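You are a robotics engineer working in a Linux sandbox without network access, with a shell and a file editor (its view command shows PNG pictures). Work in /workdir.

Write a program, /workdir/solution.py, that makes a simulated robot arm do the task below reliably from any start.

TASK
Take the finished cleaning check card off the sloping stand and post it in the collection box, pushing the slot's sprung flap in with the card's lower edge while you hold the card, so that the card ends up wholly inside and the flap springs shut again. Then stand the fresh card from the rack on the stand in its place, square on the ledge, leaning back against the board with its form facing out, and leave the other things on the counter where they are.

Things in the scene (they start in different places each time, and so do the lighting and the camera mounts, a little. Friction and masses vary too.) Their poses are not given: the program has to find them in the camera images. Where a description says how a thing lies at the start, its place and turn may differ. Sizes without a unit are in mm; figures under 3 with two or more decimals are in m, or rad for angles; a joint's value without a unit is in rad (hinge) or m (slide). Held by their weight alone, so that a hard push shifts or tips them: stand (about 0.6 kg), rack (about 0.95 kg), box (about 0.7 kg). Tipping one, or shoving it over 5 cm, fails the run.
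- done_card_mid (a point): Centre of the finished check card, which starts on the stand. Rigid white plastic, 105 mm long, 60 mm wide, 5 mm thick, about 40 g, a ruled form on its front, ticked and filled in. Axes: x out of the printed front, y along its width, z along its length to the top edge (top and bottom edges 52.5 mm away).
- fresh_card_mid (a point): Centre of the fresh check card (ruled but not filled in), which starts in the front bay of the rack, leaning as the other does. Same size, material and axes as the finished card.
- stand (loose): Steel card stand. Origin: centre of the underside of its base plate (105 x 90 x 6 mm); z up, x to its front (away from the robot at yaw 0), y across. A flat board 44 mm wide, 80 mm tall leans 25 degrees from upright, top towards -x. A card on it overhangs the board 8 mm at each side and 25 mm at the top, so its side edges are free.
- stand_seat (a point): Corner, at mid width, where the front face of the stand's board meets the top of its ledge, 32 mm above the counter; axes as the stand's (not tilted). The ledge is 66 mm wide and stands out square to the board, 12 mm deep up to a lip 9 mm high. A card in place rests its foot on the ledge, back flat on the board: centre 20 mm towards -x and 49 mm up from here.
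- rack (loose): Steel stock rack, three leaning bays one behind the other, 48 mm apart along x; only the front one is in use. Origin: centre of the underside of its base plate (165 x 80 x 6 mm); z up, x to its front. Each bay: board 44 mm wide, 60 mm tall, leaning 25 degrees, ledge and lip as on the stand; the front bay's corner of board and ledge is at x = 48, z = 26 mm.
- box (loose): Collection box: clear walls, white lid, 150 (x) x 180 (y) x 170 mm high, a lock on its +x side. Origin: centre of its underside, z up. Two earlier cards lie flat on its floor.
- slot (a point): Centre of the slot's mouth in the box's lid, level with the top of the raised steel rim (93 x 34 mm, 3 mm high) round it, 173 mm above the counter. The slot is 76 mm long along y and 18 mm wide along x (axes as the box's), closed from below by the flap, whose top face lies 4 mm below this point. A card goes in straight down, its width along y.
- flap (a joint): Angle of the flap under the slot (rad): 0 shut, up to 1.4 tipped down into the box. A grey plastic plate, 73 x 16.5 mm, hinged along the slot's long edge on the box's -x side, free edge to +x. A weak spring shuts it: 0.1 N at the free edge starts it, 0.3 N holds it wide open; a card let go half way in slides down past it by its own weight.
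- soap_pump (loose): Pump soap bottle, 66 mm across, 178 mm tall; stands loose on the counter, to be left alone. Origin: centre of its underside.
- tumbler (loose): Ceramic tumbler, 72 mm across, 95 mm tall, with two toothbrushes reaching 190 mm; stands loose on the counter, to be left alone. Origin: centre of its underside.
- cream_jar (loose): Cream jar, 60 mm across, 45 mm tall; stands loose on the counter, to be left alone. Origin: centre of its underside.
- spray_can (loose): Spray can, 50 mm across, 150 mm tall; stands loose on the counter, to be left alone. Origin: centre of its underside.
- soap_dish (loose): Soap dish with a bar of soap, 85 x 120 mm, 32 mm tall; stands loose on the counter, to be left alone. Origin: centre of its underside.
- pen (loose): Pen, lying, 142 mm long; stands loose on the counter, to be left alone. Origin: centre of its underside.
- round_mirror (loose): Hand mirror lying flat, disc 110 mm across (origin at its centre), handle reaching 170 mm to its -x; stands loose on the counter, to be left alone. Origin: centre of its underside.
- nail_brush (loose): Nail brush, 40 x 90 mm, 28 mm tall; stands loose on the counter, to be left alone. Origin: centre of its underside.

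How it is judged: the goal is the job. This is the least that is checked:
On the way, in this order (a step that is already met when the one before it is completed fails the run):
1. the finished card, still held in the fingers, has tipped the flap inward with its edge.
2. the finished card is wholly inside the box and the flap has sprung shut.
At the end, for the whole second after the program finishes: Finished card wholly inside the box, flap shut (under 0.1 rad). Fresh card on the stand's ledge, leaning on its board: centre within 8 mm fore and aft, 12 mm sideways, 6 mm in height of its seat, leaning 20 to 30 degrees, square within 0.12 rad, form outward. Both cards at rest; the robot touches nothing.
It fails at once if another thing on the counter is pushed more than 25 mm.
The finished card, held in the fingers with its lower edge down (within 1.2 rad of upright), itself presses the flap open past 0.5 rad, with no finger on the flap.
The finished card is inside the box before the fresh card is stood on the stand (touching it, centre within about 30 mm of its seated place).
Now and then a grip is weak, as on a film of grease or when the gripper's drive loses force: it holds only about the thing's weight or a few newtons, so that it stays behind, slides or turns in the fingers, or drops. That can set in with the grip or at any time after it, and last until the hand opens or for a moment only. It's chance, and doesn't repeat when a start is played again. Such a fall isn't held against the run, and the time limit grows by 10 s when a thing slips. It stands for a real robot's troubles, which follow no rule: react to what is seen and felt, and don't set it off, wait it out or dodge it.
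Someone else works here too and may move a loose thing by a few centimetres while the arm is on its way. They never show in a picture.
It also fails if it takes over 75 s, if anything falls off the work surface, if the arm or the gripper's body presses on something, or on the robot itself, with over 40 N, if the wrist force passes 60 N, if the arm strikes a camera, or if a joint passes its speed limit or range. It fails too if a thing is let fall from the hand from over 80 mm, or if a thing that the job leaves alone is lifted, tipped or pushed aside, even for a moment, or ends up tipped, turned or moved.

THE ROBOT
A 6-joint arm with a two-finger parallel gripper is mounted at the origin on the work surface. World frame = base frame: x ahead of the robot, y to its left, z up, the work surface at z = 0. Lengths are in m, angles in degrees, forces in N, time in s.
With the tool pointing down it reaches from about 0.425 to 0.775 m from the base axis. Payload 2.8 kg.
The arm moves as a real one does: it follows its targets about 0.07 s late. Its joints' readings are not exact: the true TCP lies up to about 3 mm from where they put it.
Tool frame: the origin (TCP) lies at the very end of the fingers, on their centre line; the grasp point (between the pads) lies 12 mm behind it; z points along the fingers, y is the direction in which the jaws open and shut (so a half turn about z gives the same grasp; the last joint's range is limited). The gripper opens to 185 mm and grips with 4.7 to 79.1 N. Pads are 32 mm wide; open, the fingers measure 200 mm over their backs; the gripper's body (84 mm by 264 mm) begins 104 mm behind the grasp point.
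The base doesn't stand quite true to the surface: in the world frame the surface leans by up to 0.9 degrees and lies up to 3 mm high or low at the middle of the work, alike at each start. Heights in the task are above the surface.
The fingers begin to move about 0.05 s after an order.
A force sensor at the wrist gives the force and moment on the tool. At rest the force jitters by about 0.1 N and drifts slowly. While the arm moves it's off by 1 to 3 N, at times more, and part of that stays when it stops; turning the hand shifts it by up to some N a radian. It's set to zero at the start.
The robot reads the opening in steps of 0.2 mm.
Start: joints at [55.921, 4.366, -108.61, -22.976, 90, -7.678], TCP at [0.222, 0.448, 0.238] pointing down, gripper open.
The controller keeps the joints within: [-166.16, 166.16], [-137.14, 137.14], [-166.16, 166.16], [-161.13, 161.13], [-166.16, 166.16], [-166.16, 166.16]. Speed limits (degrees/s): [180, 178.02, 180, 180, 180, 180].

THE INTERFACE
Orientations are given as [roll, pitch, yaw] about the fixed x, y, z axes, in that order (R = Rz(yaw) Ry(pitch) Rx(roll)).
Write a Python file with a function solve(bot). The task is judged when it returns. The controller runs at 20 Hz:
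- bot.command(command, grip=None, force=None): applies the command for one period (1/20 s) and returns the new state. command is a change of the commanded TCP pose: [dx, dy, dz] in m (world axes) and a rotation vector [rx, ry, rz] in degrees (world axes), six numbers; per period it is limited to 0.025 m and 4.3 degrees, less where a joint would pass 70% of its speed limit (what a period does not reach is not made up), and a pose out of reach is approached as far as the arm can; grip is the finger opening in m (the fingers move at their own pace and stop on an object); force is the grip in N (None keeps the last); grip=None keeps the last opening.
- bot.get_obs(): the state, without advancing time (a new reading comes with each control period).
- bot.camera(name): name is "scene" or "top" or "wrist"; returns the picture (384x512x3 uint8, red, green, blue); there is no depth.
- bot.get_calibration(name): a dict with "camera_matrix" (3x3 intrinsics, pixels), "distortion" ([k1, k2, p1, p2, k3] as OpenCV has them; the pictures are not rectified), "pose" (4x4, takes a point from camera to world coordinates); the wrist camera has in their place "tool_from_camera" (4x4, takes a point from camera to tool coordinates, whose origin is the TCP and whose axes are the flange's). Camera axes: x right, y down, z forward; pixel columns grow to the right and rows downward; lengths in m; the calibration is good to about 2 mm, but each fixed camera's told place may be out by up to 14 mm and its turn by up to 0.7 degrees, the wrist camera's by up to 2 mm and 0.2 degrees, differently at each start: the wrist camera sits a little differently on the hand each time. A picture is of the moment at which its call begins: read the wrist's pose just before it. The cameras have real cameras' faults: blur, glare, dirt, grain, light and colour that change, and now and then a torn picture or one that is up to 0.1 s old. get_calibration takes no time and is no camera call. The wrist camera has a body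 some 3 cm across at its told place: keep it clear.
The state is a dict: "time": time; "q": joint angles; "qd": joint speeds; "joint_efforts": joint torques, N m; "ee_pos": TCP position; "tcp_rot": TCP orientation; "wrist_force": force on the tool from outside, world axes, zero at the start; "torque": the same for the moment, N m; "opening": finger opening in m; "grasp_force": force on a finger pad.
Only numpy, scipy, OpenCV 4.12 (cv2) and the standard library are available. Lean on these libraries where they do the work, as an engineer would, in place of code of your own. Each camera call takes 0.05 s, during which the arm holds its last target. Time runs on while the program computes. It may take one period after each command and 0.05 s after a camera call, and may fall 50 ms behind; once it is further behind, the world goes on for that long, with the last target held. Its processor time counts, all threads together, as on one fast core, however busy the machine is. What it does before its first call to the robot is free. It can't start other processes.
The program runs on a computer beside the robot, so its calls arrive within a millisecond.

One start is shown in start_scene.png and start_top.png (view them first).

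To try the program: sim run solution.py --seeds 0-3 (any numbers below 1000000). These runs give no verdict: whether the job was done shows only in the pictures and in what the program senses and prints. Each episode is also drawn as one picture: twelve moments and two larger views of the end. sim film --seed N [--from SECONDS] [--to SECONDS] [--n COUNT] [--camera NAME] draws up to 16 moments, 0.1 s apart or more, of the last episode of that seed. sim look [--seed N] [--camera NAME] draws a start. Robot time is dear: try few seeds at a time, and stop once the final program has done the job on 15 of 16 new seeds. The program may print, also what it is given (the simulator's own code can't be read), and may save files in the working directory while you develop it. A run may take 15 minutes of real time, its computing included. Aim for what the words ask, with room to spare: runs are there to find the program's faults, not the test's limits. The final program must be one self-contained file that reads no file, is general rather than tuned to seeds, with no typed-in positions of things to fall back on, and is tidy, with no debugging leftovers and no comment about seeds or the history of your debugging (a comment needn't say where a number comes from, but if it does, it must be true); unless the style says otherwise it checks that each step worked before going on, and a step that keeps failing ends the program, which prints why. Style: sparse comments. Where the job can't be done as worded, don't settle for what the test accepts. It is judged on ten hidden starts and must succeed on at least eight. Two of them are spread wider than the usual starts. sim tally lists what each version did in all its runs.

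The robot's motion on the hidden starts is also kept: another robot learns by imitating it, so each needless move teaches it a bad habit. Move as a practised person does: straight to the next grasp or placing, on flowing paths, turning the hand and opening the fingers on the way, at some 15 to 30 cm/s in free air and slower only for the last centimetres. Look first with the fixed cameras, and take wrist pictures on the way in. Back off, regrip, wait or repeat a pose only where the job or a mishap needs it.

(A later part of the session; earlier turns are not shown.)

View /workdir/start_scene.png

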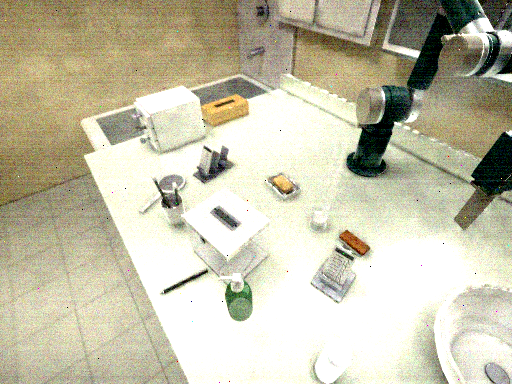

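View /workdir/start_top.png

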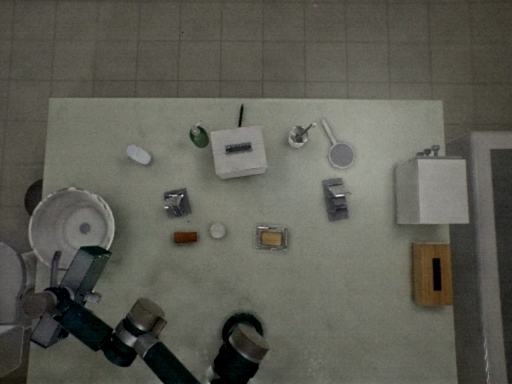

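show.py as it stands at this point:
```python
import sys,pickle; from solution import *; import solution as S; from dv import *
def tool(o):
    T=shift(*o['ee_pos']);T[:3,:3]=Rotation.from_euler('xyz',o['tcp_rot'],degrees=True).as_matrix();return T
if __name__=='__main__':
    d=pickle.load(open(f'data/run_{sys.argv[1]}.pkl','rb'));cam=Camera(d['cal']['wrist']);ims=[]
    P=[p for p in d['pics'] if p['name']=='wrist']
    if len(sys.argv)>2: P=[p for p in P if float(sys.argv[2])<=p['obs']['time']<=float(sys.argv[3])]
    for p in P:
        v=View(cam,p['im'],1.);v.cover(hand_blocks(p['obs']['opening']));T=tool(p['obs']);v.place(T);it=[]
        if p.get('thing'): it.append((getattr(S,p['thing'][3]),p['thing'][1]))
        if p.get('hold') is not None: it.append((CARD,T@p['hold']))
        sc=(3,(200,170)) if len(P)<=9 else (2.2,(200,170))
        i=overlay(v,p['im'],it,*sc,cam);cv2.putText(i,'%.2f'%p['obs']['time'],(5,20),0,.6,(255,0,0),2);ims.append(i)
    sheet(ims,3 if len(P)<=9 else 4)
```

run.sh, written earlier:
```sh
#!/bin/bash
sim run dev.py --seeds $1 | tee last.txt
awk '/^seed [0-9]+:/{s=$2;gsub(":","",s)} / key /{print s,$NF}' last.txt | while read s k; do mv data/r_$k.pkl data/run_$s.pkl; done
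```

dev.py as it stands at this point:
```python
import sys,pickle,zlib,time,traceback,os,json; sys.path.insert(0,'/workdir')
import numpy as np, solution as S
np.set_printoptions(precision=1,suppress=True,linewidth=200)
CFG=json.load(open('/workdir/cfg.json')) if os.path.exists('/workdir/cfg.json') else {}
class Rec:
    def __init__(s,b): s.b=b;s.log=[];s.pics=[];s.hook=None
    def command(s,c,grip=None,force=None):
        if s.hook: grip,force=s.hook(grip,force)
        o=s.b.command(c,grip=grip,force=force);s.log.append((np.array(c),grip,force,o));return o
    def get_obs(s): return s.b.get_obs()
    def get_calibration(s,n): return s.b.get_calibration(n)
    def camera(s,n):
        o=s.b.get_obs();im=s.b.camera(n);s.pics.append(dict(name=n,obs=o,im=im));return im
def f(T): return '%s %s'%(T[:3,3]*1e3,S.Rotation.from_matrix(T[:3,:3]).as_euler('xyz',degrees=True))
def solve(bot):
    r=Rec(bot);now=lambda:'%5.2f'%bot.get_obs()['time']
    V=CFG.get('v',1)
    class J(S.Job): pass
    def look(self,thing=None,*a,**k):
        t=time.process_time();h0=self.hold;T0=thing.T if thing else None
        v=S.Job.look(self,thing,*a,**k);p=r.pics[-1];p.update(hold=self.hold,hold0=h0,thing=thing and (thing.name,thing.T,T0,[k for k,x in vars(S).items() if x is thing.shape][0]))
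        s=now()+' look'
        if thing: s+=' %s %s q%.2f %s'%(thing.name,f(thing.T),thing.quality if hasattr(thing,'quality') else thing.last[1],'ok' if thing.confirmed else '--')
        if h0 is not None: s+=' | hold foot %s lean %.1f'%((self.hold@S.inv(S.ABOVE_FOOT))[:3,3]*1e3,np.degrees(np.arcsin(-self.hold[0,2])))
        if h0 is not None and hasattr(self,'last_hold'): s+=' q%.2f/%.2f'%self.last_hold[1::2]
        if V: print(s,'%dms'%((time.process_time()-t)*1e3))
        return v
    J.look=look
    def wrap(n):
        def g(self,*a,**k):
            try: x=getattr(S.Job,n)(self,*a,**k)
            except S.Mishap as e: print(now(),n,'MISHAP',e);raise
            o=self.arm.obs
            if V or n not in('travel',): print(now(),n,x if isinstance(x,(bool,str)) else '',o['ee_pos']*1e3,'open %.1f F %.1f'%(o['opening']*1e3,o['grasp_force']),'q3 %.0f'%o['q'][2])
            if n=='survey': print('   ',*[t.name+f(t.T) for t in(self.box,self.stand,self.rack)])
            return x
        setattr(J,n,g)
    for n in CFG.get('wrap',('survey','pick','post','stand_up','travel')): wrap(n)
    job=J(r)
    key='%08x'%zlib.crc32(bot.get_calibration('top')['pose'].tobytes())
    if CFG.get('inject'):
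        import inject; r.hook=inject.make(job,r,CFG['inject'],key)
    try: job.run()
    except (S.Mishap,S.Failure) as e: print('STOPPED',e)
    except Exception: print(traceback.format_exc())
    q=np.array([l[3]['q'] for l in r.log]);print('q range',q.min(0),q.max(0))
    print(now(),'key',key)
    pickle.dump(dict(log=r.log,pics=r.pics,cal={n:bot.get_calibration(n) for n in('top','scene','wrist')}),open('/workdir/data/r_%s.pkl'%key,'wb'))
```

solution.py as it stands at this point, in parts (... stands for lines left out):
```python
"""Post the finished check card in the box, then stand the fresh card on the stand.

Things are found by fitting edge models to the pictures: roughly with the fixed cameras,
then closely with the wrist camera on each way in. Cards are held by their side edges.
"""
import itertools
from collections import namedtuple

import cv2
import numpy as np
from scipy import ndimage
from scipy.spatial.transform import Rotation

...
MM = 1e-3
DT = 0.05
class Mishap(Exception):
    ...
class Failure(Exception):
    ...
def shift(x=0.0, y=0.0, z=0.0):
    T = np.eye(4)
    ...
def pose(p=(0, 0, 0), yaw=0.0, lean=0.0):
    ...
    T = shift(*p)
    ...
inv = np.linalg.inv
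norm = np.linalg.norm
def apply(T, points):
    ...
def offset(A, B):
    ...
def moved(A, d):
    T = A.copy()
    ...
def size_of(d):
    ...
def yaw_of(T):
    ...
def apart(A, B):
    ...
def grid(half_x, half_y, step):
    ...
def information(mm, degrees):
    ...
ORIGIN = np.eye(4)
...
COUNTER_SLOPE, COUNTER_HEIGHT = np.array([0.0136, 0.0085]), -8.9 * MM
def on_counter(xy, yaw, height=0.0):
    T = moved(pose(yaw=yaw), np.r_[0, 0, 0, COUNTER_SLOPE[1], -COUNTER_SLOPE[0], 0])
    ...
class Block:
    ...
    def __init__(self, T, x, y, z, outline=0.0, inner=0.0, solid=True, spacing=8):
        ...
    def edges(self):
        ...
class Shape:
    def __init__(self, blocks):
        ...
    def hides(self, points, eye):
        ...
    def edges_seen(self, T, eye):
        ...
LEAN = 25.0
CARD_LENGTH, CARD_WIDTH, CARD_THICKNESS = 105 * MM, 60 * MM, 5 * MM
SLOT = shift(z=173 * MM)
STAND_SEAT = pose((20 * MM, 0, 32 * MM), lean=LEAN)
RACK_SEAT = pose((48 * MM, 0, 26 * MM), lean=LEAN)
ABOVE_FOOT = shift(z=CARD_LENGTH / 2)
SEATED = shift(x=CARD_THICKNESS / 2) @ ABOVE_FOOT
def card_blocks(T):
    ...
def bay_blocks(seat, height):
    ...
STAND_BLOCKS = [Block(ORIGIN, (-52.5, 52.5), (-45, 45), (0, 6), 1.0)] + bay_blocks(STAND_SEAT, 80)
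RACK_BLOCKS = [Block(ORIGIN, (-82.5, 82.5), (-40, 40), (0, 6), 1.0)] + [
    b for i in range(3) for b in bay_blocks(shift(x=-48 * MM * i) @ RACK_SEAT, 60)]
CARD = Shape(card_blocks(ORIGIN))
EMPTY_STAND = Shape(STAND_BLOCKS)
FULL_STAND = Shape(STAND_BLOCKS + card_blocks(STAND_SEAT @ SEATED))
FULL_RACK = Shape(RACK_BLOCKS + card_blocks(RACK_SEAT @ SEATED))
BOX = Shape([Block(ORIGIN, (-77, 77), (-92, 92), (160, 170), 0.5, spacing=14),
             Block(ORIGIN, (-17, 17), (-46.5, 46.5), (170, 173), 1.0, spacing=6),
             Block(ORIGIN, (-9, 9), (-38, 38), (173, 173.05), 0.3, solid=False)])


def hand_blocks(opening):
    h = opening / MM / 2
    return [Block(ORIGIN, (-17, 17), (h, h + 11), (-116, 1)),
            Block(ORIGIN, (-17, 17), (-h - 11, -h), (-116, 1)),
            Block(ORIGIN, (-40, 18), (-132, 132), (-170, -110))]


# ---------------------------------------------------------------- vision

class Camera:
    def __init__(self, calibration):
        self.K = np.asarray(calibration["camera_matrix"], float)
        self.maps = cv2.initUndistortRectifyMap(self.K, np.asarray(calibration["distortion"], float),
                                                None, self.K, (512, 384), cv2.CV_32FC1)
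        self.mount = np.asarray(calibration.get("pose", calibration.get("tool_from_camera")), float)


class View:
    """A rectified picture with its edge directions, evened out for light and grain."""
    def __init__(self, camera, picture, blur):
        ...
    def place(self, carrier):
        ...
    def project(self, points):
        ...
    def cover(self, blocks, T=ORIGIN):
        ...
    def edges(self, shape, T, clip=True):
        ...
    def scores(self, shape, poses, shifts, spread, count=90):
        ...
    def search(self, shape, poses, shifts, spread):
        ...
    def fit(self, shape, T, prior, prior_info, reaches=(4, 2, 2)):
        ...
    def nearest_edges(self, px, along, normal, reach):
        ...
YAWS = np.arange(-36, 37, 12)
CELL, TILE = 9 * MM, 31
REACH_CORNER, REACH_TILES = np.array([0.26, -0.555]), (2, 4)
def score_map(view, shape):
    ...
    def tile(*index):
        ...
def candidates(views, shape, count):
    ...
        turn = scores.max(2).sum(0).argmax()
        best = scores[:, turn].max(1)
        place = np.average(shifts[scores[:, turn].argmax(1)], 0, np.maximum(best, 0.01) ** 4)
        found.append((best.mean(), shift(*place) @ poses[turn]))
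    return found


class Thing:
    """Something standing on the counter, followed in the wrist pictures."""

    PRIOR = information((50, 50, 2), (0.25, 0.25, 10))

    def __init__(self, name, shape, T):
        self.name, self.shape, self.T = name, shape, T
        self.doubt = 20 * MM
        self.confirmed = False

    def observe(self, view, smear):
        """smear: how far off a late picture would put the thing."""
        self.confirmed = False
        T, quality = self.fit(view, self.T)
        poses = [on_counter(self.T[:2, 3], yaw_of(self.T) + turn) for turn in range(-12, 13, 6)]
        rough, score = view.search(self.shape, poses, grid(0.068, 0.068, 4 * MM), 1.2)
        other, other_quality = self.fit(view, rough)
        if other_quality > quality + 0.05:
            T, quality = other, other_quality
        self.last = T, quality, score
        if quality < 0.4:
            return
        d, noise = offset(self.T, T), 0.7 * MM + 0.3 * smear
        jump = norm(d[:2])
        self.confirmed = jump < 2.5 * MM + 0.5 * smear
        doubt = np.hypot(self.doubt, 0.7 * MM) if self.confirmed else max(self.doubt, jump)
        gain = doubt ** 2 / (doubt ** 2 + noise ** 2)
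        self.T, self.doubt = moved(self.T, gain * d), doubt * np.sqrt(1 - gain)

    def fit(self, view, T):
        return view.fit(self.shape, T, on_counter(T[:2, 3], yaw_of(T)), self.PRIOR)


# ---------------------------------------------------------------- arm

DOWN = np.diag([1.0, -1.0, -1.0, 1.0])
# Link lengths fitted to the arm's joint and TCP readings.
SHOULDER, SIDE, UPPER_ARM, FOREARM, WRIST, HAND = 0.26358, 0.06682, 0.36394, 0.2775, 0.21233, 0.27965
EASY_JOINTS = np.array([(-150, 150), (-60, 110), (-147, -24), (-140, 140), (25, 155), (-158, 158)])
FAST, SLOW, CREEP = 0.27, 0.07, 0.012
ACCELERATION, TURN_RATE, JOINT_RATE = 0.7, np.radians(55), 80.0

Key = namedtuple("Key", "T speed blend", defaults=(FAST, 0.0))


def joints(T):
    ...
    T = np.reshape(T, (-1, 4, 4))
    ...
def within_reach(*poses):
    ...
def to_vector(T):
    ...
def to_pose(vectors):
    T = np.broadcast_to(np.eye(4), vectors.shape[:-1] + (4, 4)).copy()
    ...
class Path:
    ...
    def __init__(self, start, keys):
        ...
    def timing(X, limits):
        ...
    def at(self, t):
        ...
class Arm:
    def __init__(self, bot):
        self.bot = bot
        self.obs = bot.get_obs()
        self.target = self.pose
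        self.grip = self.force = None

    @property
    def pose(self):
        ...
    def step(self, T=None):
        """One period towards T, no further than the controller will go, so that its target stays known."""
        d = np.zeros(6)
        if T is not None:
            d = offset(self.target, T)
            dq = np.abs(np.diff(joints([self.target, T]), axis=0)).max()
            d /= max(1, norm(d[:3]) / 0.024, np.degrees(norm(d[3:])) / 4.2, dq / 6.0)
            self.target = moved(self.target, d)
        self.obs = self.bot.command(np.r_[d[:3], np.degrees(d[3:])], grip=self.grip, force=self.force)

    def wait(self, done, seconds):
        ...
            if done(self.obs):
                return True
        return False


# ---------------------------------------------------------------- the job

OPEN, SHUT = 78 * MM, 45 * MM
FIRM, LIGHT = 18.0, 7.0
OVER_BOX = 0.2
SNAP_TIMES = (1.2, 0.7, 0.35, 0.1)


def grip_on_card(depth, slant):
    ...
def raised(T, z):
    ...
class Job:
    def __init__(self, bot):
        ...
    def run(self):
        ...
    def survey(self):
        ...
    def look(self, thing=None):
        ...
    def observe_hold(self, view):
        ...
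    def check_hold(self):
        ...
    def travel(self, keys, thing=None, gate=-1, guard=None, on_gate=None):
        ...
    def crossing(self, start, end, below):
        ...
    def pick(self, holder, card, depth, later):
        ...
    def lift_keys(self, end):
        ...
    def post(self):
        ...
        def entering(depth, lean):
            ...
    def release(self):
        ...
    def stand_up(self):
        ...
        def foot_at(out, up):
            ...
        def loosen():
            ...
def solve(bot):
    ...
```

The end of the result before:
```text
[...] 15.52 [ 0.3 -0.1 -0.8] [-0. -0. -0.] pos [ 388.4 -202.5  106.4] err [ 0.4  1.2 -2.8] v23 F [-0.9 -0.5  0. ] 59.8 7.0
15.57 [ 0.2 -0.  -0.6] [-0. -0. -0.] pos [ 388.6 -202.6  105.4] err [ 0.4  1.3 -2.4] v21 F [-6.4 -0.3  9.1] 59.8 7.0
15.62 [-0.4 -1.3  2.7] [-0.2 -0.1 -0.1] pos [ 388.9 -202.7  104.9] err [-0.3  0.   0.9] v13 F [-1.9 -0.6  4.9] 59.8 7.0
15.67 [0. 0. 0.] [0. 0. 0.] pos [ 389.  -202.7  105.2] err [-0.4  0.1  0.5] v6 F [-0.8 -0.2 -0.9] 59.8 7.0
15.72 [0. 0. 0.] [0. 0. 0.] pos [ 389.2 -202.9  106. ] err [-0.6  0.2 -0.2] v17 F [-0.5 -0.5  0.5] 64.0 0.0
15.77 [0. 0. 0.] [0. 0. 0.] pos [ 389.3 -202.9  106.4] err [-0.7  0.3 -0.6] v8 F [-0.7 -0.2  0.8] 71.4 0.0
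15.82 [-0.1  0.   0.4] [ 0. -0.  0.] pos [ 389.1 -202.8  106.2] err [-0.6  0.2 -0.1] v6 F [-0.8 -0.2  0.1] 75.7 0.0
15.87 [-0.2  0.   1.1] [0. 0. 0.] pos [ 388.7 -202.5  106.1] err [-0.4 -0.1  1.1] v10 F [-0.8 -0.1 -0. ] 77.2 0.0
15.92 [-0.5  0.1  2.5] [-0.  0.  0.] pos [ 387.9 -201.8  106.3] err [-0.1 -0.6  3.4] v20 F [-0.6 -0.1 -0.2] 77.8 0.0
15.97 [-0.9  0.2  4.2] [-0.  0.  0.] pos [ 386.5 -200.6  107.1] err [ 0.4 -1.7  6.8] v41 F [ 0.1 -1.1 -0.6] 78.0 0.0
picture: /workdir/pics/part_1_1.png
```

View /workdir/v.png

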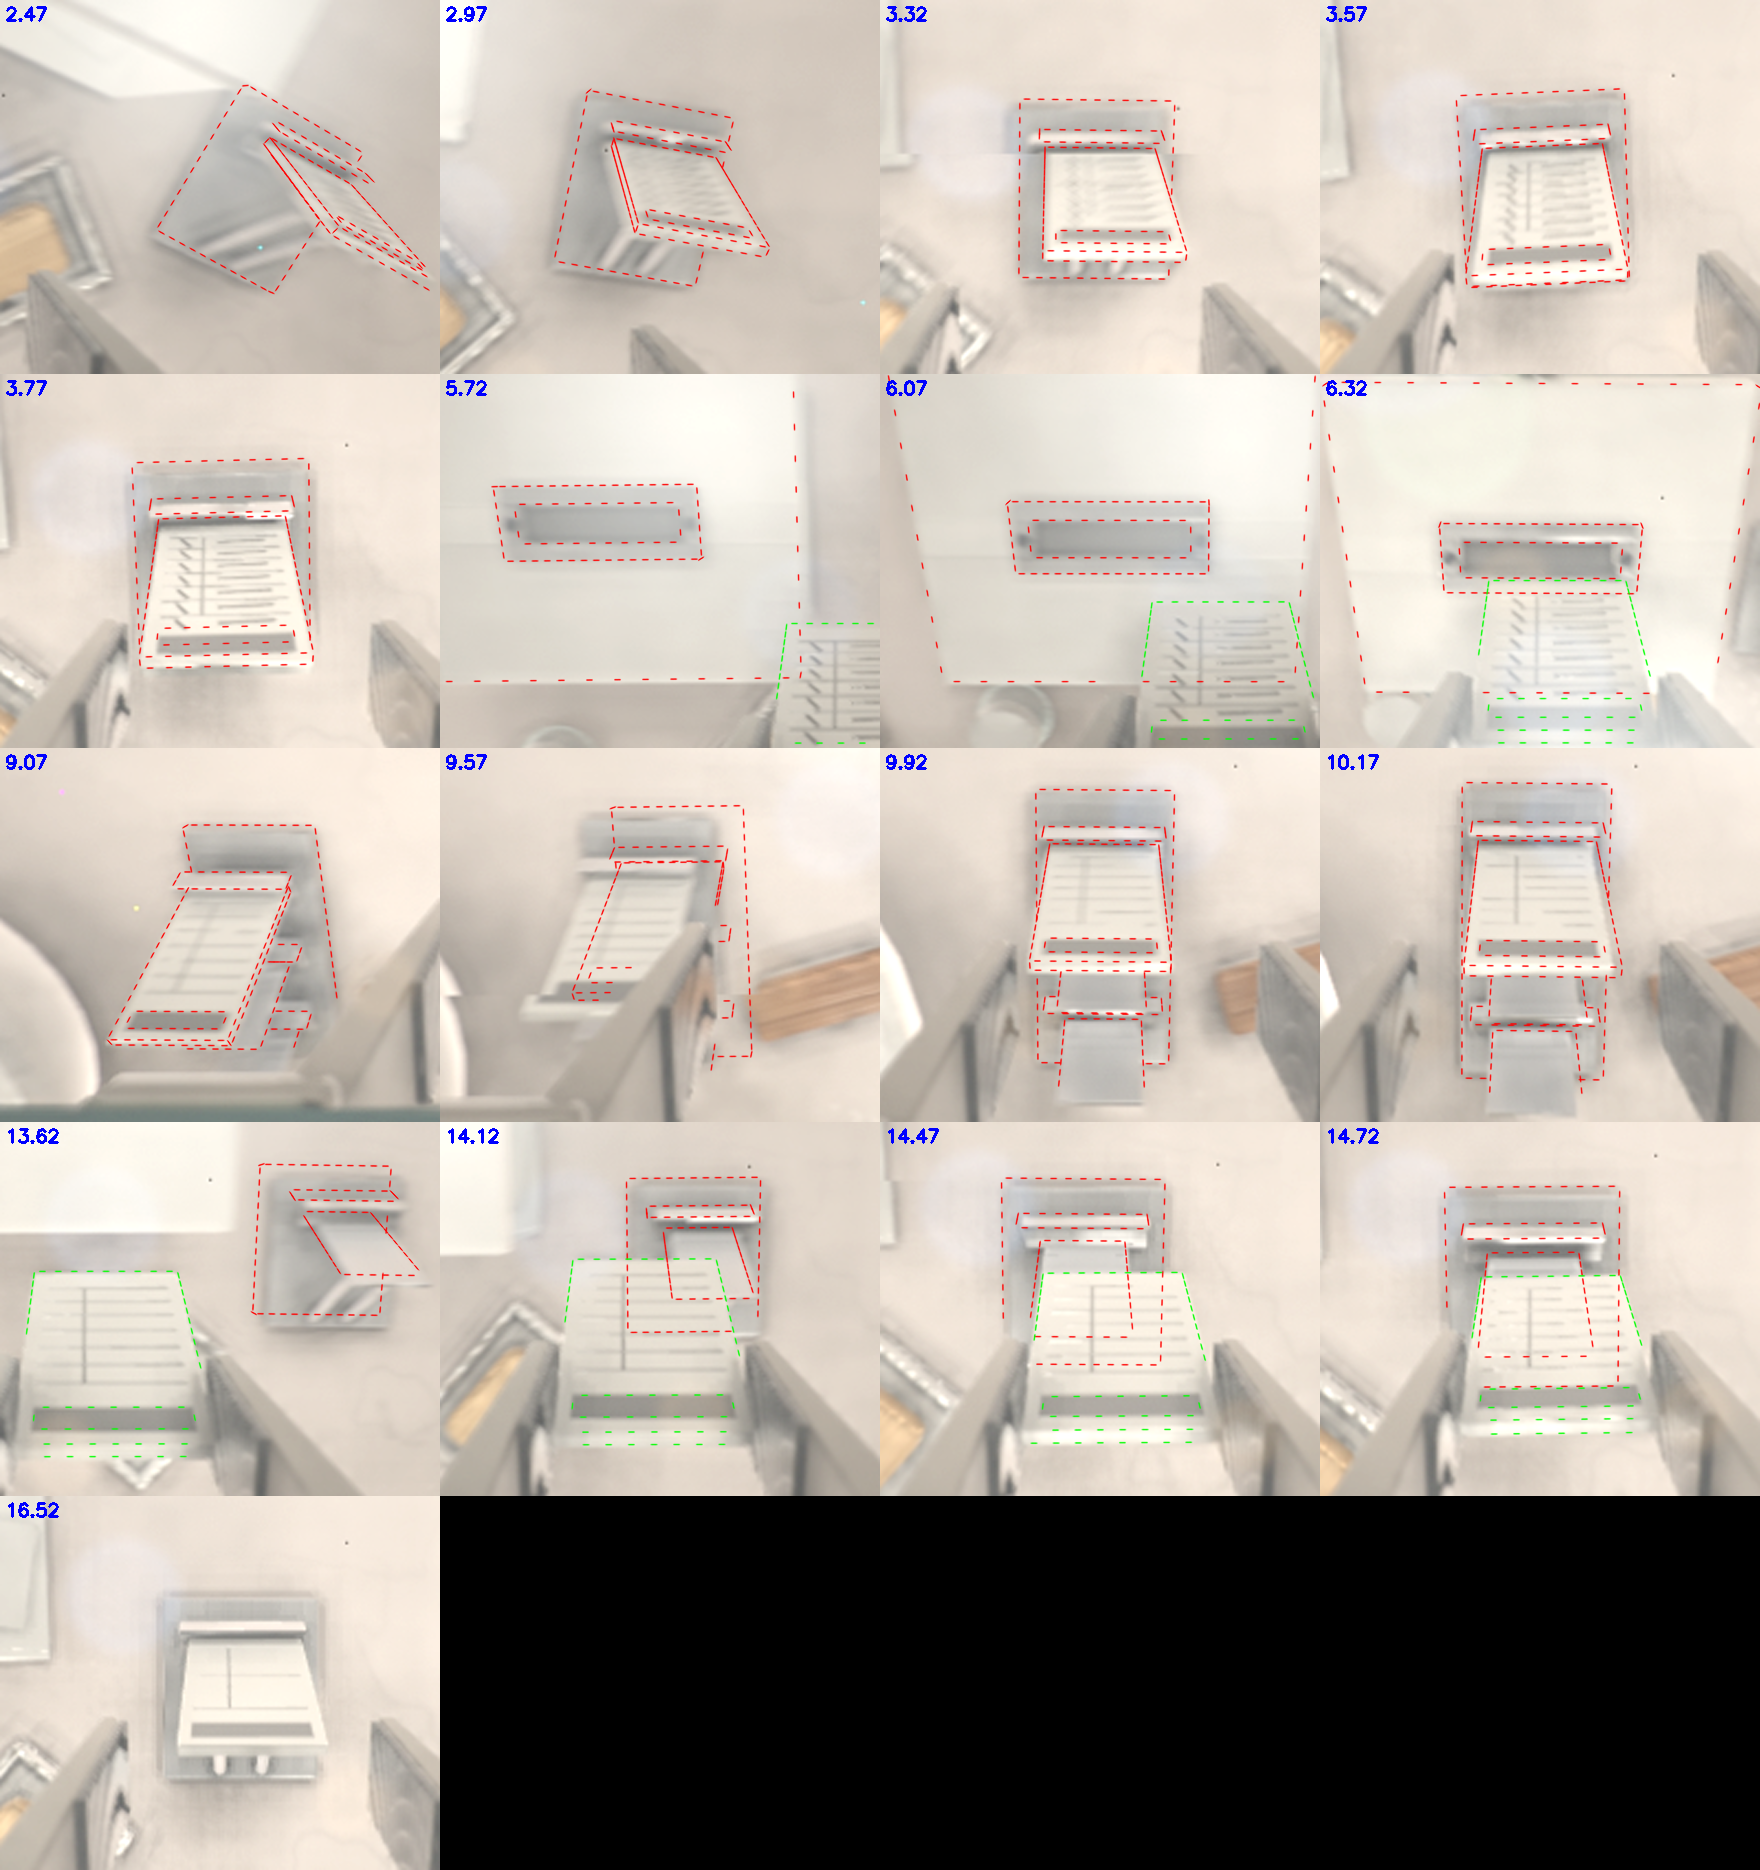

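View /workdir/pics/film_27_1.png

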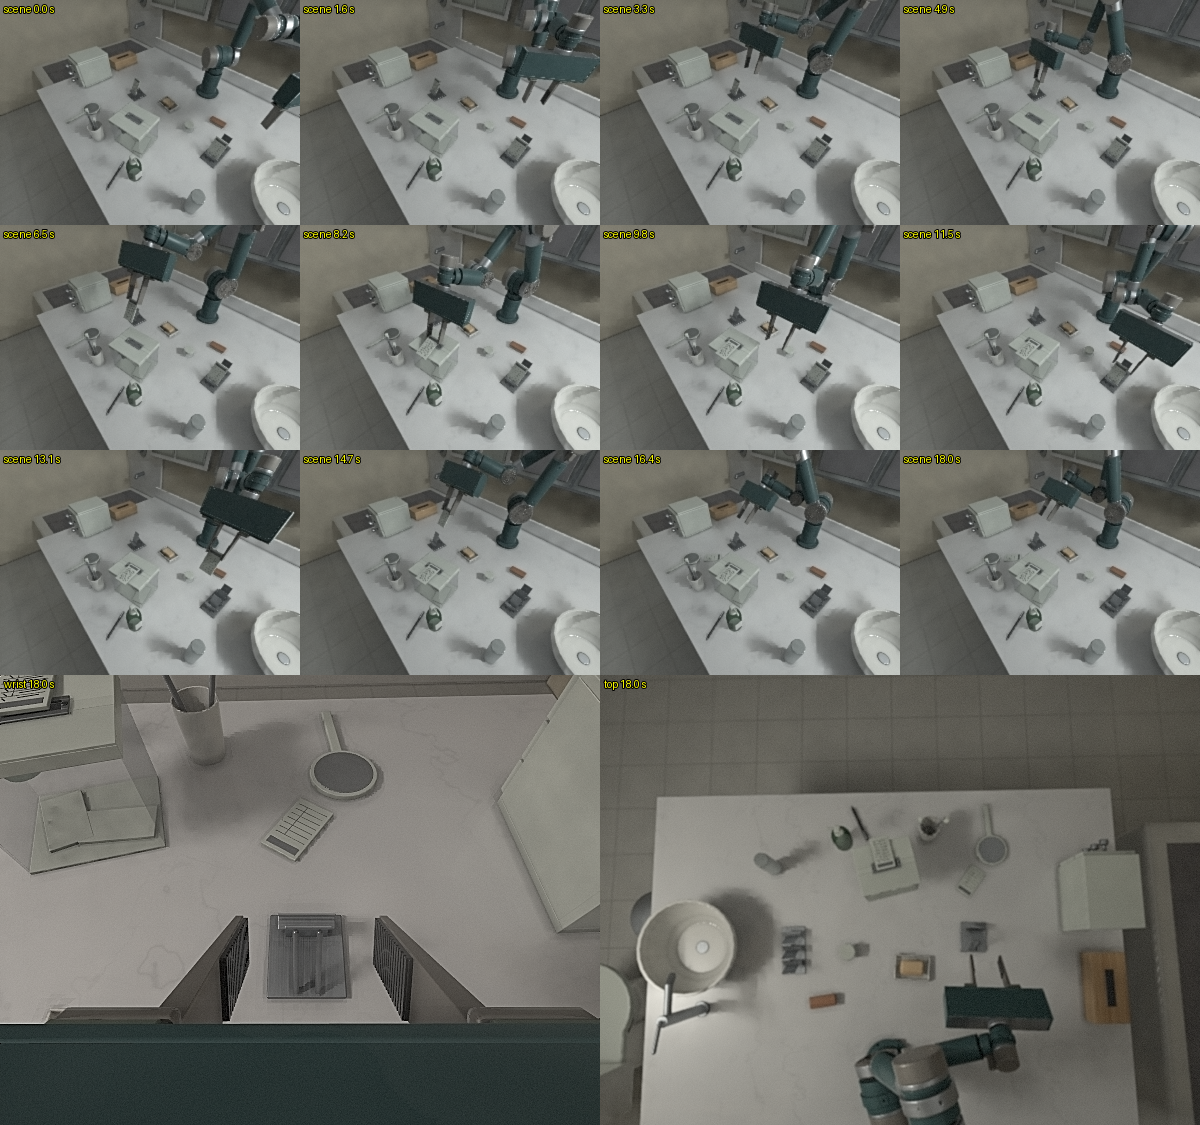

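```bash
cd /workdir; cat > t5.py <<'E'
from show import *
d=pickle.load(open('data/ex1.pkl','rb'));cam=Camera(d['cal']['wrist'])
e=pickle.load(open('data/run_2.pkl','rb'));cam2=Camera(e['cal']['wrist'])
out=[]
for cam,o,im in [(cam,*d['pics'][k][:2]) for k in (8,4,6)]+[(cam2,e['pics'][-1]['obs'],e['pics'][-1]['im'])]:
    v=View(cam,im,1.);h=o['opening']/2
    i=cv2.remap(im,*cam.maps,1)[190:310,160:380,::-1].astype(float);i=np.clip(255*(i/np.percentile(i,99))**.7,0,255).astype('u1');i=cv2.resize(i,None,fx=4,fy=4,interpolation=cv2.INTER_CUBIC)
    for s in (-1,1):
      for x,y in ((.016,h),(-.016,h),(.016,h+.0075)):
        for z in np.arange(0,-.11,-.01):
            p=v.project(np.array([[x,s*y,z]]))[0][0];q=(p-[160,190]+.5)*4-.5
            cv2.circle(i,tuple(q.round().astype(int)),2,(0,0,255),-1)
    out.append(i)
sheet(out,2)
E
python3 t5.py
```

View /workdir/v.png

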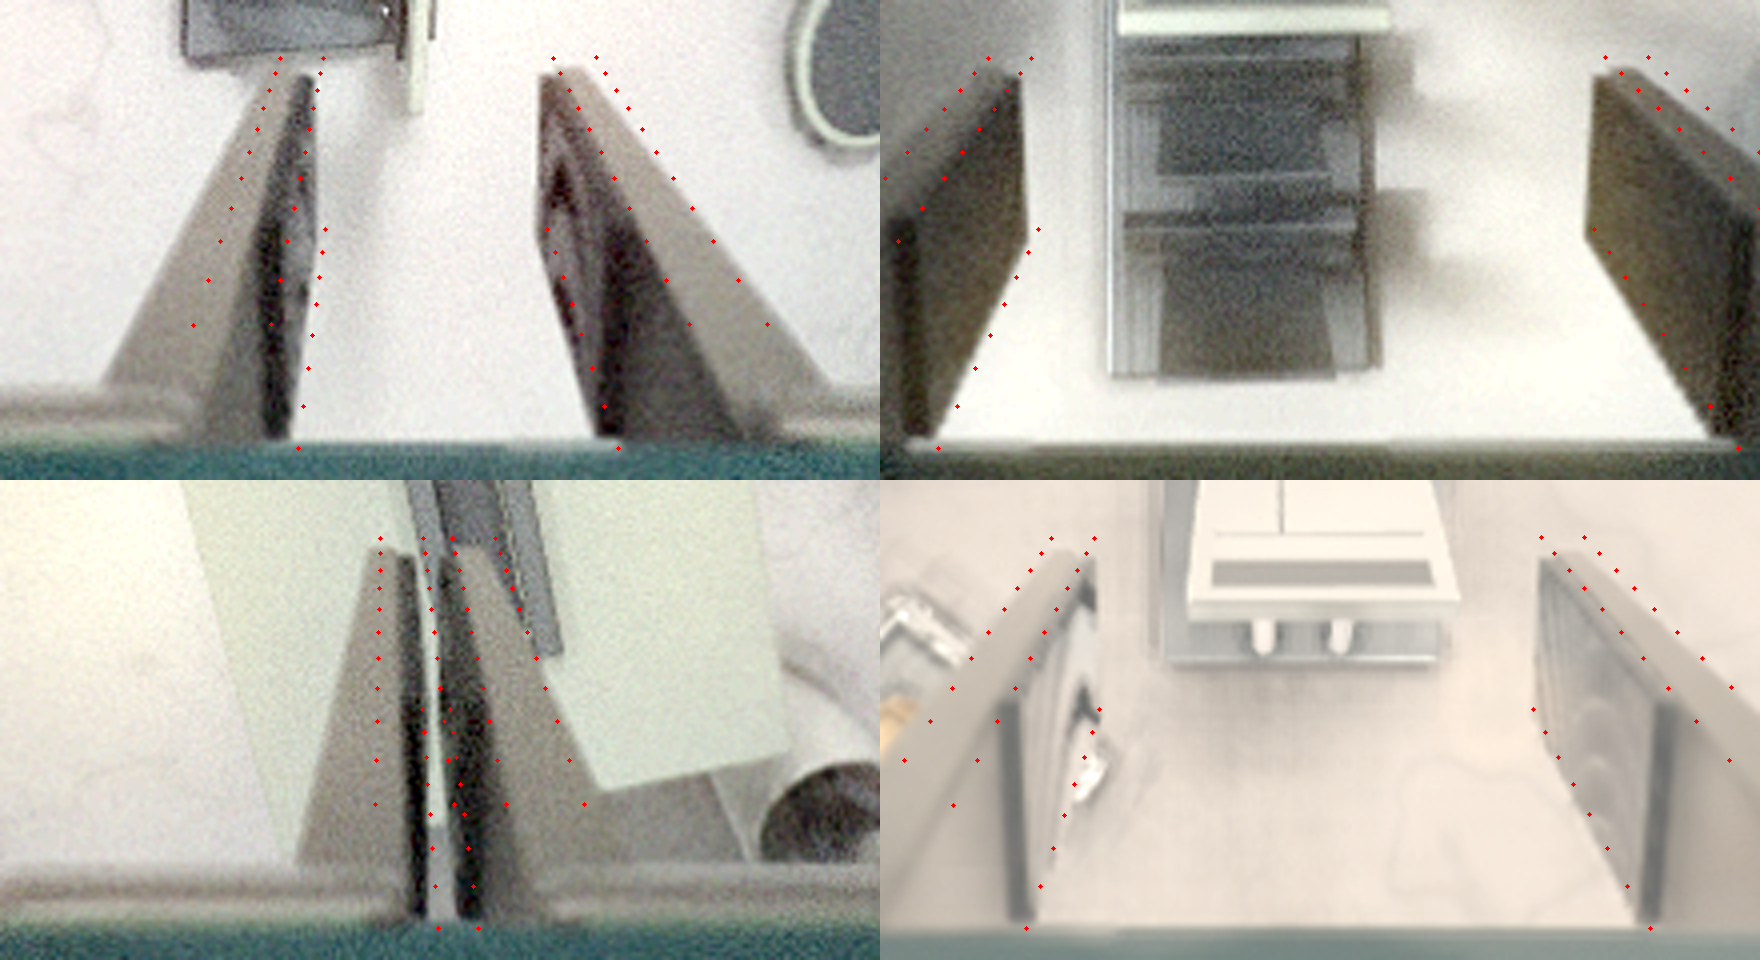

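```bash
cd /workdir; cp solution.py old_A.py; python3 - <<'E'
s=open('solution.py').read()
def rep(a,b):
    global s
    assert a in s,a
    s=s.replace(a,b)
def between(a,b,new):
    global s
    i=s.index(a);j=s.index(b,i) if b else len(s)
    s=s[:i]+new+s[j:]
rep("Cards are held by their side edges.","Cards are pinched at their free top.")
rep("from collections import namedtuple","from collections import deque, namedtuple")
between("def hand_blocks","# ---------------------------------------------------------------- vision",'''def hand_blocks(opening):
    h = opening / MM / 2
    fingers = [Block(ORIGIN, (-16, 16), y, (-116, 0)) for y in ((h, h + 10), (-h - 10, -h))]
    return fingers + [Block(ORIGIN, (-40, 18), (-132, 132), (-170, -110))]


def pad_faces(opening):
    h = opening / MM / 2
    pads = Shape([Block(ORIGIN, (-15, 15), y, (-57, -1), 1.0, spacing=4) for y in ((h, h + 1), (-h - 1, -h))])
    pads.rows = pads.rows[np.abs(pads.rows[:, 1]) < (h + 0.5) * MM]
    return pads


''')
between("class Thing:","# ---------------------------------------------------------------- arm",'''class Thing:
    """Something standing on the counter, followed in the wrist pictures."""

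    PRIOR = information((50, 50, 1.5), (0.25, 0.25, 10))

    def __init__(self, name, shape, T):
        self.name, self.shape, self.T = name, shape, T
        self.doubt, self.quality, self.confirmed = 20 * MM, 0.0, False

    def observe(self, view, tools):
        """tools: the tool's pose now and in the two periods before, as the picture may be late."""
        local = apply(inv(tools[0]), self.T[:3, 3])
        ray = self.T[:3, 3] - (tools[0] @ view.camera.mount)[:3, 3]
        smear = norm(np.cross(apply(tools[1], local) - self.T[:3, 3], ray / norm(ray)))
        noise = 0.7 * MM + 0.3 * smear
        fits = []
        for age, tool in reversed(list(enumerate(tools))):
            view.place(tool)
            fits.append((*self.fit(view, self.T), age))
        poses = [on_counter(self.T[:2, 3], yaw_of(self.T) + turn) for turn in range(-12, 13, 6)]
        fits.append((*self.fit(view, view.search(self.shape, poses, grid(0.068, 0.068, 4 * MM), 1.2)[0]), 0))

        def merit(fit):
            surprise = min(apart(fit[0], self.T) / (3 * np.hypot(self.doubt, noise)), 1)
            return fit[1] - 0.1 * surprise - 0.04 * (fit[2] > 0)

        T, self.quality, age = max(fits, key=merit)
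        view.place(tools[age])
        jump = apart(T, self.T)
        self.confirmed = self.quality > 0.4 and jump < 4 * MM + 0.3 * smear
        if self.quality > 0.4:
            doubt = np.hypot(self.doubt, MM) if self.confirmed else max(self.doubt, jump)
            gain = doubt ** 2 / (doubt ** 2 + noise ** 2)
            self.T, self.doubt = moved(self.T, gain * offset(self.T, T)), doubt * np.sqrt(1 - gain)

    def fit(self, view, T):
        return view.fit(self.shape, T, on_counter(T[:2, 3], yaw_of(T)), self.PRIOR)


''')
rep("(-147, -24)","(-152, -24)")
rep("""        self.grip = self.force = None
""","""        self.grip = self.force = None
        self.history = deque([(self.obs["time"], self.pose)], maxlen=6)
""")
rep("""        self.obs = self.bot.command(np.r_[d[:3], np.degrees(d[3:])], grip=self.grip, force=self.force)
""","""        self.read(self.bot.command(np.r_[d[:3], np.degrees(d[3:])], grip=self.grip, force=self.force))

    def read(self, obs):
        self.obs = obs
        self.history.append((obs["time"], self.pose))

    def recent_poses(self):
        self.read(self.bot.get_obs())
        times = np.array([t for t, _ in self.history])
        return [self.history[np.abs(self.obs["time"] - age * DT - times).argmin()][1] for age in range(3)]
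""")
between("OPEN, SHUT =",None,'''FIRM, LIGHT = 20.0, 6.0
OVER_BOX = 0.2
SNAP_TIMES = (1.2, 0.7, 0.35, 0.1)
PINCH_LEANS = (18, 15, 12, 9, 6, 3, 0)


def raised(T, z):
    return shift(z=max(z - T[2, 3], 0)) @ T


def pinch(depth, side):
    """The card's pose in the tool's frame when its top lies depth deep between the pads."""
    return inv(pose((0, 0, CARD_LENGTH / 2 - depth), yaw=side) @ DOWN)


def room_to_lean(lean):
    """The opening in which a card may lean on its board while the hand leans less."""
    return 2 * (CARD_LENGTH * np.sin(np.radians(abs(LEAN - lean))) + 12 * MM)


def on_ledge(seat, lean, out=0.0, up=0.0):
    """A card with its foot near a seat's corner."""
    return seat @ shift(CARD_THICKNESS / 2 + out, 0, up) @ pose(lean=lean - LEAN) @ ABOVE_FOOT


class Job:
    def __init__(self, bot):
        self.bot, self.arm = bot, Arm(bot)
        self.cameras = {name: Camera(bot.get_calibration(name)) for name in ("top", "scene", "wrist")}
        self.hold = self.held_width = None
        self.box = self.stand = self.rack = None
        self.pad_views = 0

    def run(self):
        self.survey()
        self.pick(self.stand, STAND_SEAT, 12 * MM, [(self.rack, RACK_SEAT)])
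        self.stand.shape = EMPTY_STAND
        self.post()
        self.pick(self.rack, RACK_SEAT, 18 * MM, [(self.stand, STAND_SEAT)])
        self.stand_up(self.stand, STAND_SEAT)

    def survey(self):
        views = [View(self.cameras[name], self.bot.camera(name), 0.8) for name in ("top", "scene")]
        box = candidates(views, BOX, 1)[0][1]
        stands, racks = ([c for c in candidates(views, shape, 4) if apart(c[1], box) > 0.11]
                         for shape in (FULL_STAND, FULL_RACK))
        pairs = [(s + r, S, R) for s, S in stands for r, R in racks if apart(S, R) > 0.12]
        _, stand, rack = max(pairs, key=lambda pair: pair[0])
        self.box = Thing("box", BOX, box)
        self.stand = Thing("stand", FULL_STAND, stand)
        self.rack = Thing("rack", FULL_RACK, rack)

    def look(self, thing=None):
        tools, opening = self.arm.recent_poses(), self.arm.obs["opening"]
        view = View(self.cameras["wrist"], self.bot.camera("wrist"), 1.0)
        if self.hold is None and self.pad_views < 4:
            self.centre_camera(view, opening)
        view.cover(hand_blocks(opening))
        if self.hold is not None:
            view.cover(CARD.solids, self.hold)
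        view.place(tools[0])
        if thing:
            thing.observe(view, tools)
        return view

    def centre_camera(self, view, opening):
        """Correct the wrist camera's sideways place by where it sees the pads."""
        T, quality = view.fit(pad_faces(opening), ORIGIN, ORIGIN, information((1, 3, 1), (0.05, 0.05, 0.05)), (5, 3, 2))
        self.last_pad = T[:3, 3], quality
        if quality > 0.5:
            self.pad_views += 1
            view.camera.mount = shift(y=-T[1, 3] / self.pad_views) @ view.camera.mount
            view.place(ORIGIN)

    def check_hold(self):
        if self.hold is not None and self.arm.obs["opening"] < self.held_width - 2.5 * MM:
            self.hold = None
            raise Mishap("the card slipped out of the fingers")

    def travel(self, keys, thing=None, gate=-1, guard=None, on_gate=None):
        """Follow the keys, bending the way as the pictures correct the place of the thing it leads to.

        The key numbered gate is passed only once that place is confirmed. Beyond it, a
        force over guard stops the hand; the result says whether that happened.
        """
        arm, path = self.arm, Path(self.arm.target, keys)
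        t_gate = path.key_times[gate]
        t_clear = min(path.key_times[1] if self.hold is not None else 0.3, t_gate - 0.5)
        snaps = [t_gate - s for s in SNAP_TIMES if t_gate - s > t_clear - 0.3] if thing else []
        planned = thing.T if thing else None
        t, rate, waited, passed, forces = -DT, 1.0, 0, False, []
        bent, bending = np.zeros(6), np.zeros(6)
        while t < path.duration or size_of(bending) > 0.2 * MM:
            T = path.at(max(t, t_gate))
            wanted = offset(T, thing.T @ inv(planned) @ T) if thing else np.zeros(6)
            bending += 0.3 * (wanted - bent) - 0.8 * bending
            bending /= max(1, size_of(bending) / (6 * MM))
            bent += bending
            ready = not thing or passed or (thing.confirmed and size_of(wanted - bent) < 3 * MM)
            rate = min(rate + 0.34, 1.0 if ready or snaps else max(t_gate + 0.1 - t, 0) / 0.15)
            t += rate * DT
            snap = bool(snaps) and t >= snaps[0]
            if not (snaps or ready):
                waited += 1
                if waited > 40:
                    raise Mishap(f"the {thing.name} was not seen where expected")
                snap = waited % 3 == 2 and not thing.confirmed
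            # The arm holds its target during a picture, so lead by half a period before it.
            arm.step(moved(path.at(t + 0.5 * rate * DT * snap), bent))
            self.check_hold()
            if ready and not (passed or snaps) and t >= t_gate:
                passed = True
                if on_gate:
                    on_gate()
            forces.append(arm.obs["wrist_force"])
            if guard and passed and norm(forces[-1] - np.median(forces[-12:], axis=0)) > guard:
                arm.step(shift(z=0.5 * MM) @ arm.pose)
                return True
            if snap:
                snaps = snaps[1:]
                self.look(thing)
                t += rate * DT
        return False

    def crossing(self, start, end, below):
        """Keys for the way between two poses over the things; below: how far the load hangs."""
        box = self.box.T
        ends = apply(inv(box), np.array([start[:3, 3], end[:3, 3]]))
        gaps = norm(np.maximum(np.abs(ends[:, :2]) - (0.077, 0.092), 0), axis=1)
        height = box[2, 3] + OVER_BOX + below
        return [Key(raised(T, height), FAST, np.clip(gap, 0.05, 0.15)) for T, gap in zip((start, end), gaps)]

    def lean_at(self, seat, hold):
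        """The most that a held card can lean at a seat within the arm's reach, if at all."""
        for lean in PINCH_LEANS:
            tool = on_ledge(seat, lean) @ inv(hold)
            if within_reach(tool, tool @ shift(z=-0.07), shift(z=0.16) @ tool):
                return lean
        return None

    def pick(self, holder, seat, depth, later):
        arm, places = self.arm, [thing.T @ s for thing, s in [(holder, seat)] + later]

        def merit(side):
            reached = [self.lean_at(place, pinch(depth, side)) is not None for place in places]
            return reached, -abs(np.degrees(to_vector(arm.target)[5]) - side)

        side = max((90, -90), key=merit)
        lean = self.lean_at(places[0], pinch(depth, side))
        if lean is None:
            raise Failure(f"the card on the {holder.name} is out of reach")
        depth = max(depth, CARD_LENGTH * (1 - np.cos(np.radians(LEAN - lean))) + 9 * MM)
        goal = on_ledge(places[0], lean, out=MM) @ inv(pinch(depth, side))
        gate, near = (goal @ shift(z=-depth - gap) for gap in (12 * MM, 45 * MM))
        keys = self.crossing(arm.target, near, 0.015)
        if arm.target[2, 3] > keys[0].T[2, 3] - 0.01:
            keys = keys[1:]
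        arm.grip, arm.force = room_to_lean(lean), FIRM
        keys += [Key(near, FAST, 0.015), Key(gate, 0.11), Key(goal, SLOW)]
        if self.travel(keys, holder, gate=-2, guard=8.0):
            raise Mishap("the fingers met something on the way to the card")
        self.close(pinch(depth, side), CARD_THICKNESS)

    def close(self, hold, width):
        arm = self.arm
        arm.grip = max(width - 15 * MM, 0)
        arm.wait(lambda obs: obs["opening"] < width + MM, 1.0)
        arm.wait(lambda obs: obs["grasp_force"] > 0.6 * arm.force, 0.15)
        if abs(arm.obs["opening"] - width) > 2.5 * MM:
            raise Mishap("the fingers did not close on the card")
        self.hold, self.held_width = hold, width

    def lift_keys(self, end):
        start = self.arm.target
        clear = shift(*(start @ self.hold)[:3, 2] * 22 * MM) @ start
        below = max(T[2, 3] - (T @ self.hold @ inv(ABOVE_FOOT))[2, 3] for T in (start, end))
        return [Key(clear, 0.12, 0.01)] + self.crossing(clear, end, below)

    def post(self):
        arm, slot = self.arm, self.box.T @ SLOT
        foot = self.hold @ inv(ABOVE_FOOT)
        facing = 0 if (inv(slot) @ arm.target @ foot)[0, 0] > 0 else 180

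        def entering(depth, lean):
            return slot @ pose(lean=lean) @ pose((0, 0, -depth), facing) @ inv(foot)

        lean = next((a for a in range(0, 31, 2) if within_reach(shift(z=0.035) @ entering(0, a))), None)
        if lean is None:
            raise Failure("the slot is out of reach")
        depth = foot[2, 3] - 2.5 * MM
        last_lean = next((a for a in range(0, lean, 2) if within_reach(entering(depth, a))), lean)
        gate = shift(z=8 * MM) @ entering(0, lean)
        keys = self.lift_keys(shift(z=32 * MM) @ gate) + [
            Key(gate, 0.08), Key(entering(8 * MM, lean), 0.06),
            Key(entering(depth - 3 * MM, last_lean), 0.15), Key(entering(depth, last_lean), CREEP)]
        stopped = self.travel(keys, self.box, gate=-4, guard=7.0)
        if stopped and (inv(self.box.T @ SLOT) @ arm.pose @ foot)[2, 3] > -CARD_LENGTH / 2:
            raise Mishap("the card stuck in the slot")
        self.release(0.04, 0.012)

    def release(self, opening, enough):
        self.hold, self.arm.grip = None, opening
        self.arm.wait(lambda obs: obs["opening"] > enough, 1.0)

    def stand_up(self, holder, seat):
        arm, place = self.arm, holder.T @ seat
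        lean = self.lean_at(place, self.hold)
        if lean is None:
            raise Failure(f"the {holder.name} is out of reach")
        near, gate, low, goal = (on_ledge(place, lean, out * MM, up * MM) @ inv(self.hold)
                                 for out, up in ((9, 62), (3.5, 24), (1, 4), (0.3, -1.5)))
        keys = self.lift_keys(near) + [Key(near, FAST, 0.015), Key(gate, 0.11), Key(low, 0.06), Key(goal, 0.025)]

        def loosen():
            arm.force = LIGHT

        self.travel(keys, holder, gate=-3, guard=20.0, on_gate=loosen)
        self.release(room_to_lean(lean), room_to_lean(lean) - 15 * MM)
        self.travel([Key(arm.target @ shift(z=-0.06))])
        self.look()


def solve(bot):
    try:
        Job(bot).run()
    except (Mishap, Failure) as reason:
        print(f"Stopped: {reason}")
''')
open('solution.py','w').write(s)
s=open('dev.py').read()
between("        if h0 is not None: s+=","        if V: print(s","        if hasattr(self,'last_pad'): s+=' pad %s %.2f'%(self.last_pad[0]*1e3,self.last_pad[1]);del self.last_pad\n        p['mount']=self.cameras['wrist'].mount\n")
rep("print('q range',q.min(0),q.max(0))","print('q range',q.min(0),q.max(0),'weak',[round(l[3]['time'],1) for l in r.log if l[1]==0 and l[3]['opening']<.0056 and l[3]['grasp_force']<.5*l[2]][:8])")
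open('dev.py','w').write(s)
s=open('show.py').read()
rep("        v=View(cam","        cam.mount=p.get('mount',cam.mount);v=View(cam")
open('show.py','w').write(s)
E
./run.sh 1-2
```

```text
seed 1: ran (18.42 s, 0.27 s of it while the program computed)
  peaks (forces smoothed over 0.04 s; joint_speed as a share of its limit): {'wrist_N': 7.38, 'joint_speed': 0.44}
  printed:
     0.37 survey  [222.  447.5 237.7] open 184.6 F 0.0 q3 -109
        box[640.3   7.8   0. ] [ 0.3 -0.9 12. ] stand[ 412.7 -283.7   -5.7] [ 0.5 -0.7 -4. ] rack[389.4 325.8  -0.9] [ 0.4 -0.8  4. ]
     2.72 look stand [ 412.7 -283.7   -5.7] [ 0.5 -0.7 -4. ] q0.35 -- pad [-0.8 -1.8  0.2] 0.84 80ms
     3.22 look stand [ 421.6 -323.2   -5.9] [ 0.6 -0.7 -4.7] q0.71 -- pad [-0.8 -0.2  0.2] 0.79 44ms
     3.57 look stand [ 416.9 -307.    -5.9] [ 0.6 -0.7 -5. ] q0.49 -- pad [-0.8  0.   0.2] 0.86 62ms
     3.82 look stand [ 416.2 -306.2   -5.9] [ 0.6 -0.6 -4.8] q0.48 ok pad [-0.8  0.   0.2] 0.79 54ms
     4.27 travel False [ 408.3 -308.   119.2] open 49.6 F 0.0 q3 -139
     4.67 pick  [ 409.6 -306.8  117.7] open 4.9 F 20.0 q3 -139
     6.02 look box [643.9 -11.1  -0.3] [ 0.3 -0.9 12. ] q0.68 -- 47ms
     6.52 look box [643.9 -12.   -0.2] [ 0.3 -0.9 12. ] q0.81 ok 47ms
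     6.87 look box [643.7 -12.6  -0.1] [ 0.3 -0.9 11.9] q0.74 ok 41ms
     7.12 look box [643.6 -13.2  -0.1] [ 0.3 -0.9 12.4] q0.66 ok 105ms
     8.42 travel False [641.8 -14.1 177.1] open 4.9 F 20.0 q3 -89
     8.57 post  [641.6 -14.1 176.4] open 16.5 F 0.0 q3 -89
     9.82 look rack [385.  328.7  -0.9] [ 0.5 -0.8 -1.5] q0.52 ok 81ms
    10.32 look rack [385.1 322.1  -1. ] [ 0.5 -0.8  0.1] q0.58 -- 60ms
    10.67 look rack [383.1 321.3  -1. ] [ 0.5 -0.7  0.9] q0.59 ok 51ms
    10.92 look rack [385.  318.2  -1.4] [ 0.4 -0.8  0.7] q0.69 ok 63ms
    11.42 travel False [408.4 319.1 113.2] open 49.6 F 0.0 q3 -138
    11.82 pick  [408.1 318.3 110.3] open 4.9 F 20.0 q3 -138
    14.37 look stand [ 382.3 -319.5   -6.4] [ 0.6 -0.7 -6.8] q0.58 -- 36ms
    14.87 look stand [ 412.6 -306.8   -5.9] [ 0.5 -0.8 -3.8] q0.68 -- 48ms
    15.22 look stand [ 413.1 -306.4   -6.1] [ 0.5 -0.7 -4. ] q0.73 ok 46ms
    15.47 look stand [ 412.2 -307.1   -5.9] [ 0.5 -0.7 -4.2] q0.88 ok 39ms
    16.17 travel False [ 407.4 -308.2  111.2] open 5.2 F 6.1 q3 -140
    17.07 travel False [ 388.1 -303.7  163.5] open 49.6 F 0.0 q3 -138
    17.12 look 21ms
    17.12 stand_up  [ 388.1 -303.7  163.5] open 49.6 F 0.0 q3 -138
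    q range [ -56.7  -35.4 -147.4  -91.5   79.2 -139.3] [ 55.9  29.  -74.2  -7.7 104.8  -7.7] weak [15.8, 15.8]
    17.12 key 99795c5b
seed 2: ran (17.72 s, 0.27 s of it while the program computed)
  peaks (forces smoothed over 0.04 s; joint_speed as a share of its limit): {'wrist_N': 5.64, 'joint_speed': 0.5}
  printed:
     0.37 survey  [222.  447.5 237.7] open 184.6 F 0.0 q3 -109
        box[537.3 -11.5  -1.7] [  0.6  -0.7 -12. ] stand[ 410.3 -197.8   -4.7] [  0.7  -0.6 -16. ] rack[423.5 401.3   0.3] [ 0.6 -0.7 -8. ]
     2.37 look stand [ 410.3 -197.8   -4.7] [  0.7  -0.6 -16. ] q0.31 -- pad [-0.1 -0.9 -0. ] 0.44 49ms
     2.87 look stand [ 402.6 -217.6   -5. ] [  0.7  -0.6 -14.2] q0.43 -- pad [ 0.  -1.6 -0. ] 0.54 41ms
     3.22 look stand [ 402.3 -218.6   -5.1] [  0.7  -0.7 -13.7] q0.61 ok pad [ 0.1 -0.  -0.1] 0.52 56ms
     3.47 look stand [ 399.8 -207.3   -5.1] [  0.6  -0.6 -13.3] q0.62 -- pad [ 0.1 -0.  -0. ] 0.50 57ms
     3.62 look stand [ 400.6 -206.8   -5.1] [  0.6  -0.6 -13.2] q0.73 ok pad [ 0.2 -0.  -0. ] 0.51 55ms
     4.02 travel False [ 397.8 -208.2  122.4] open 60.4 F 0.0 q3 -151
     4.47 pick  [ 398.4 -207.5  119.9] open 4.9 F 19.9 q3 -151
     5.77 look box [532.4 -28.3  -1.6] [  0.6  -0.7 -12.1] q0.54 -- 51ms
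     6.12 look box [532.1 -27.2  -1.5] [  0.6  -0.7 -12.3] q0.77 ok 48ms
     6.37 look box [532.  -25.4  -1.7] [  0.6  -0.7 -12.3] q0.88 ok 47ms
     7.67 travel False [530.3 -26.6 175.7] open 4.9 F 20.0 q3 -113
     7.82 post  [530.  -26.5 174.9] open 16.5 F 0.0 q3 -113
     9.12 look rack [422.8 392.7   0.3] [  0.7  -0.6 -13.4] q0.42 -- 52ms
     9.62 look rack [423.1 393.7   0.2] [  0.7  -0.6 -12.8] q0.46 ok 59ms
     9.97 look rack [421.  393.9   0.2] [  0.6  -0.7 -10.6] q0.64 ok 63ms
    10.22 look rack [419.  392.5   0.3] [  0.7  -0.7 -11. ] q0.78 ok 48ms
    10.72 travel False [440.7 387.7 113.1] open 49.6 F 0.0 q3 -120
    11.12 pick  [441.2 387.5 110.9] open 4.9 F 20.0 q3 -120
    13.62 look stand [ 400.5 -206.2   -5.1] [  0.6  -0.6 -13.3] q0.88 ok 43ms
    14.12 look stand [ 400.4 -206.9   -5.1] [  0.6  -0.6 -13.4] q0.67 ok 49ms
    14.47 look stand [ 399.6 -204.2   -5. ] [  0.6  -0.6 -13.5] q0.76 ok 50ms
    14.72 look stand [ 399.  -203.    -5.2] [  0.7  -0.6 -13.5] q0.59 ok 46ms
    15.37 travel False [ 398.1 -204.3  112.8] open 5.0 F 6.0 q3 -152
    16.37 travel False [ 382.4 -198.5  167.5] open 60.4 F 0.0 q3 -149
    16.42 look 20ms
    16.42 stand_up  [ 382.4 -198.5  167.5] open 60.4 F 0.0 q3 -149
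    q range [ -43.   -30.1 -152.   -95.7   75.2 -118. ] [ 55.9  31.3 -97.6 -13.7  98.1  -7.7] weak []
    16.42 key 3fb02d13
seed 1 drawn, picture: /workdir/pics/film_29_1.png
seed 2 drawn, picture: /workdir/pics/film_29_2.png
2 run
```

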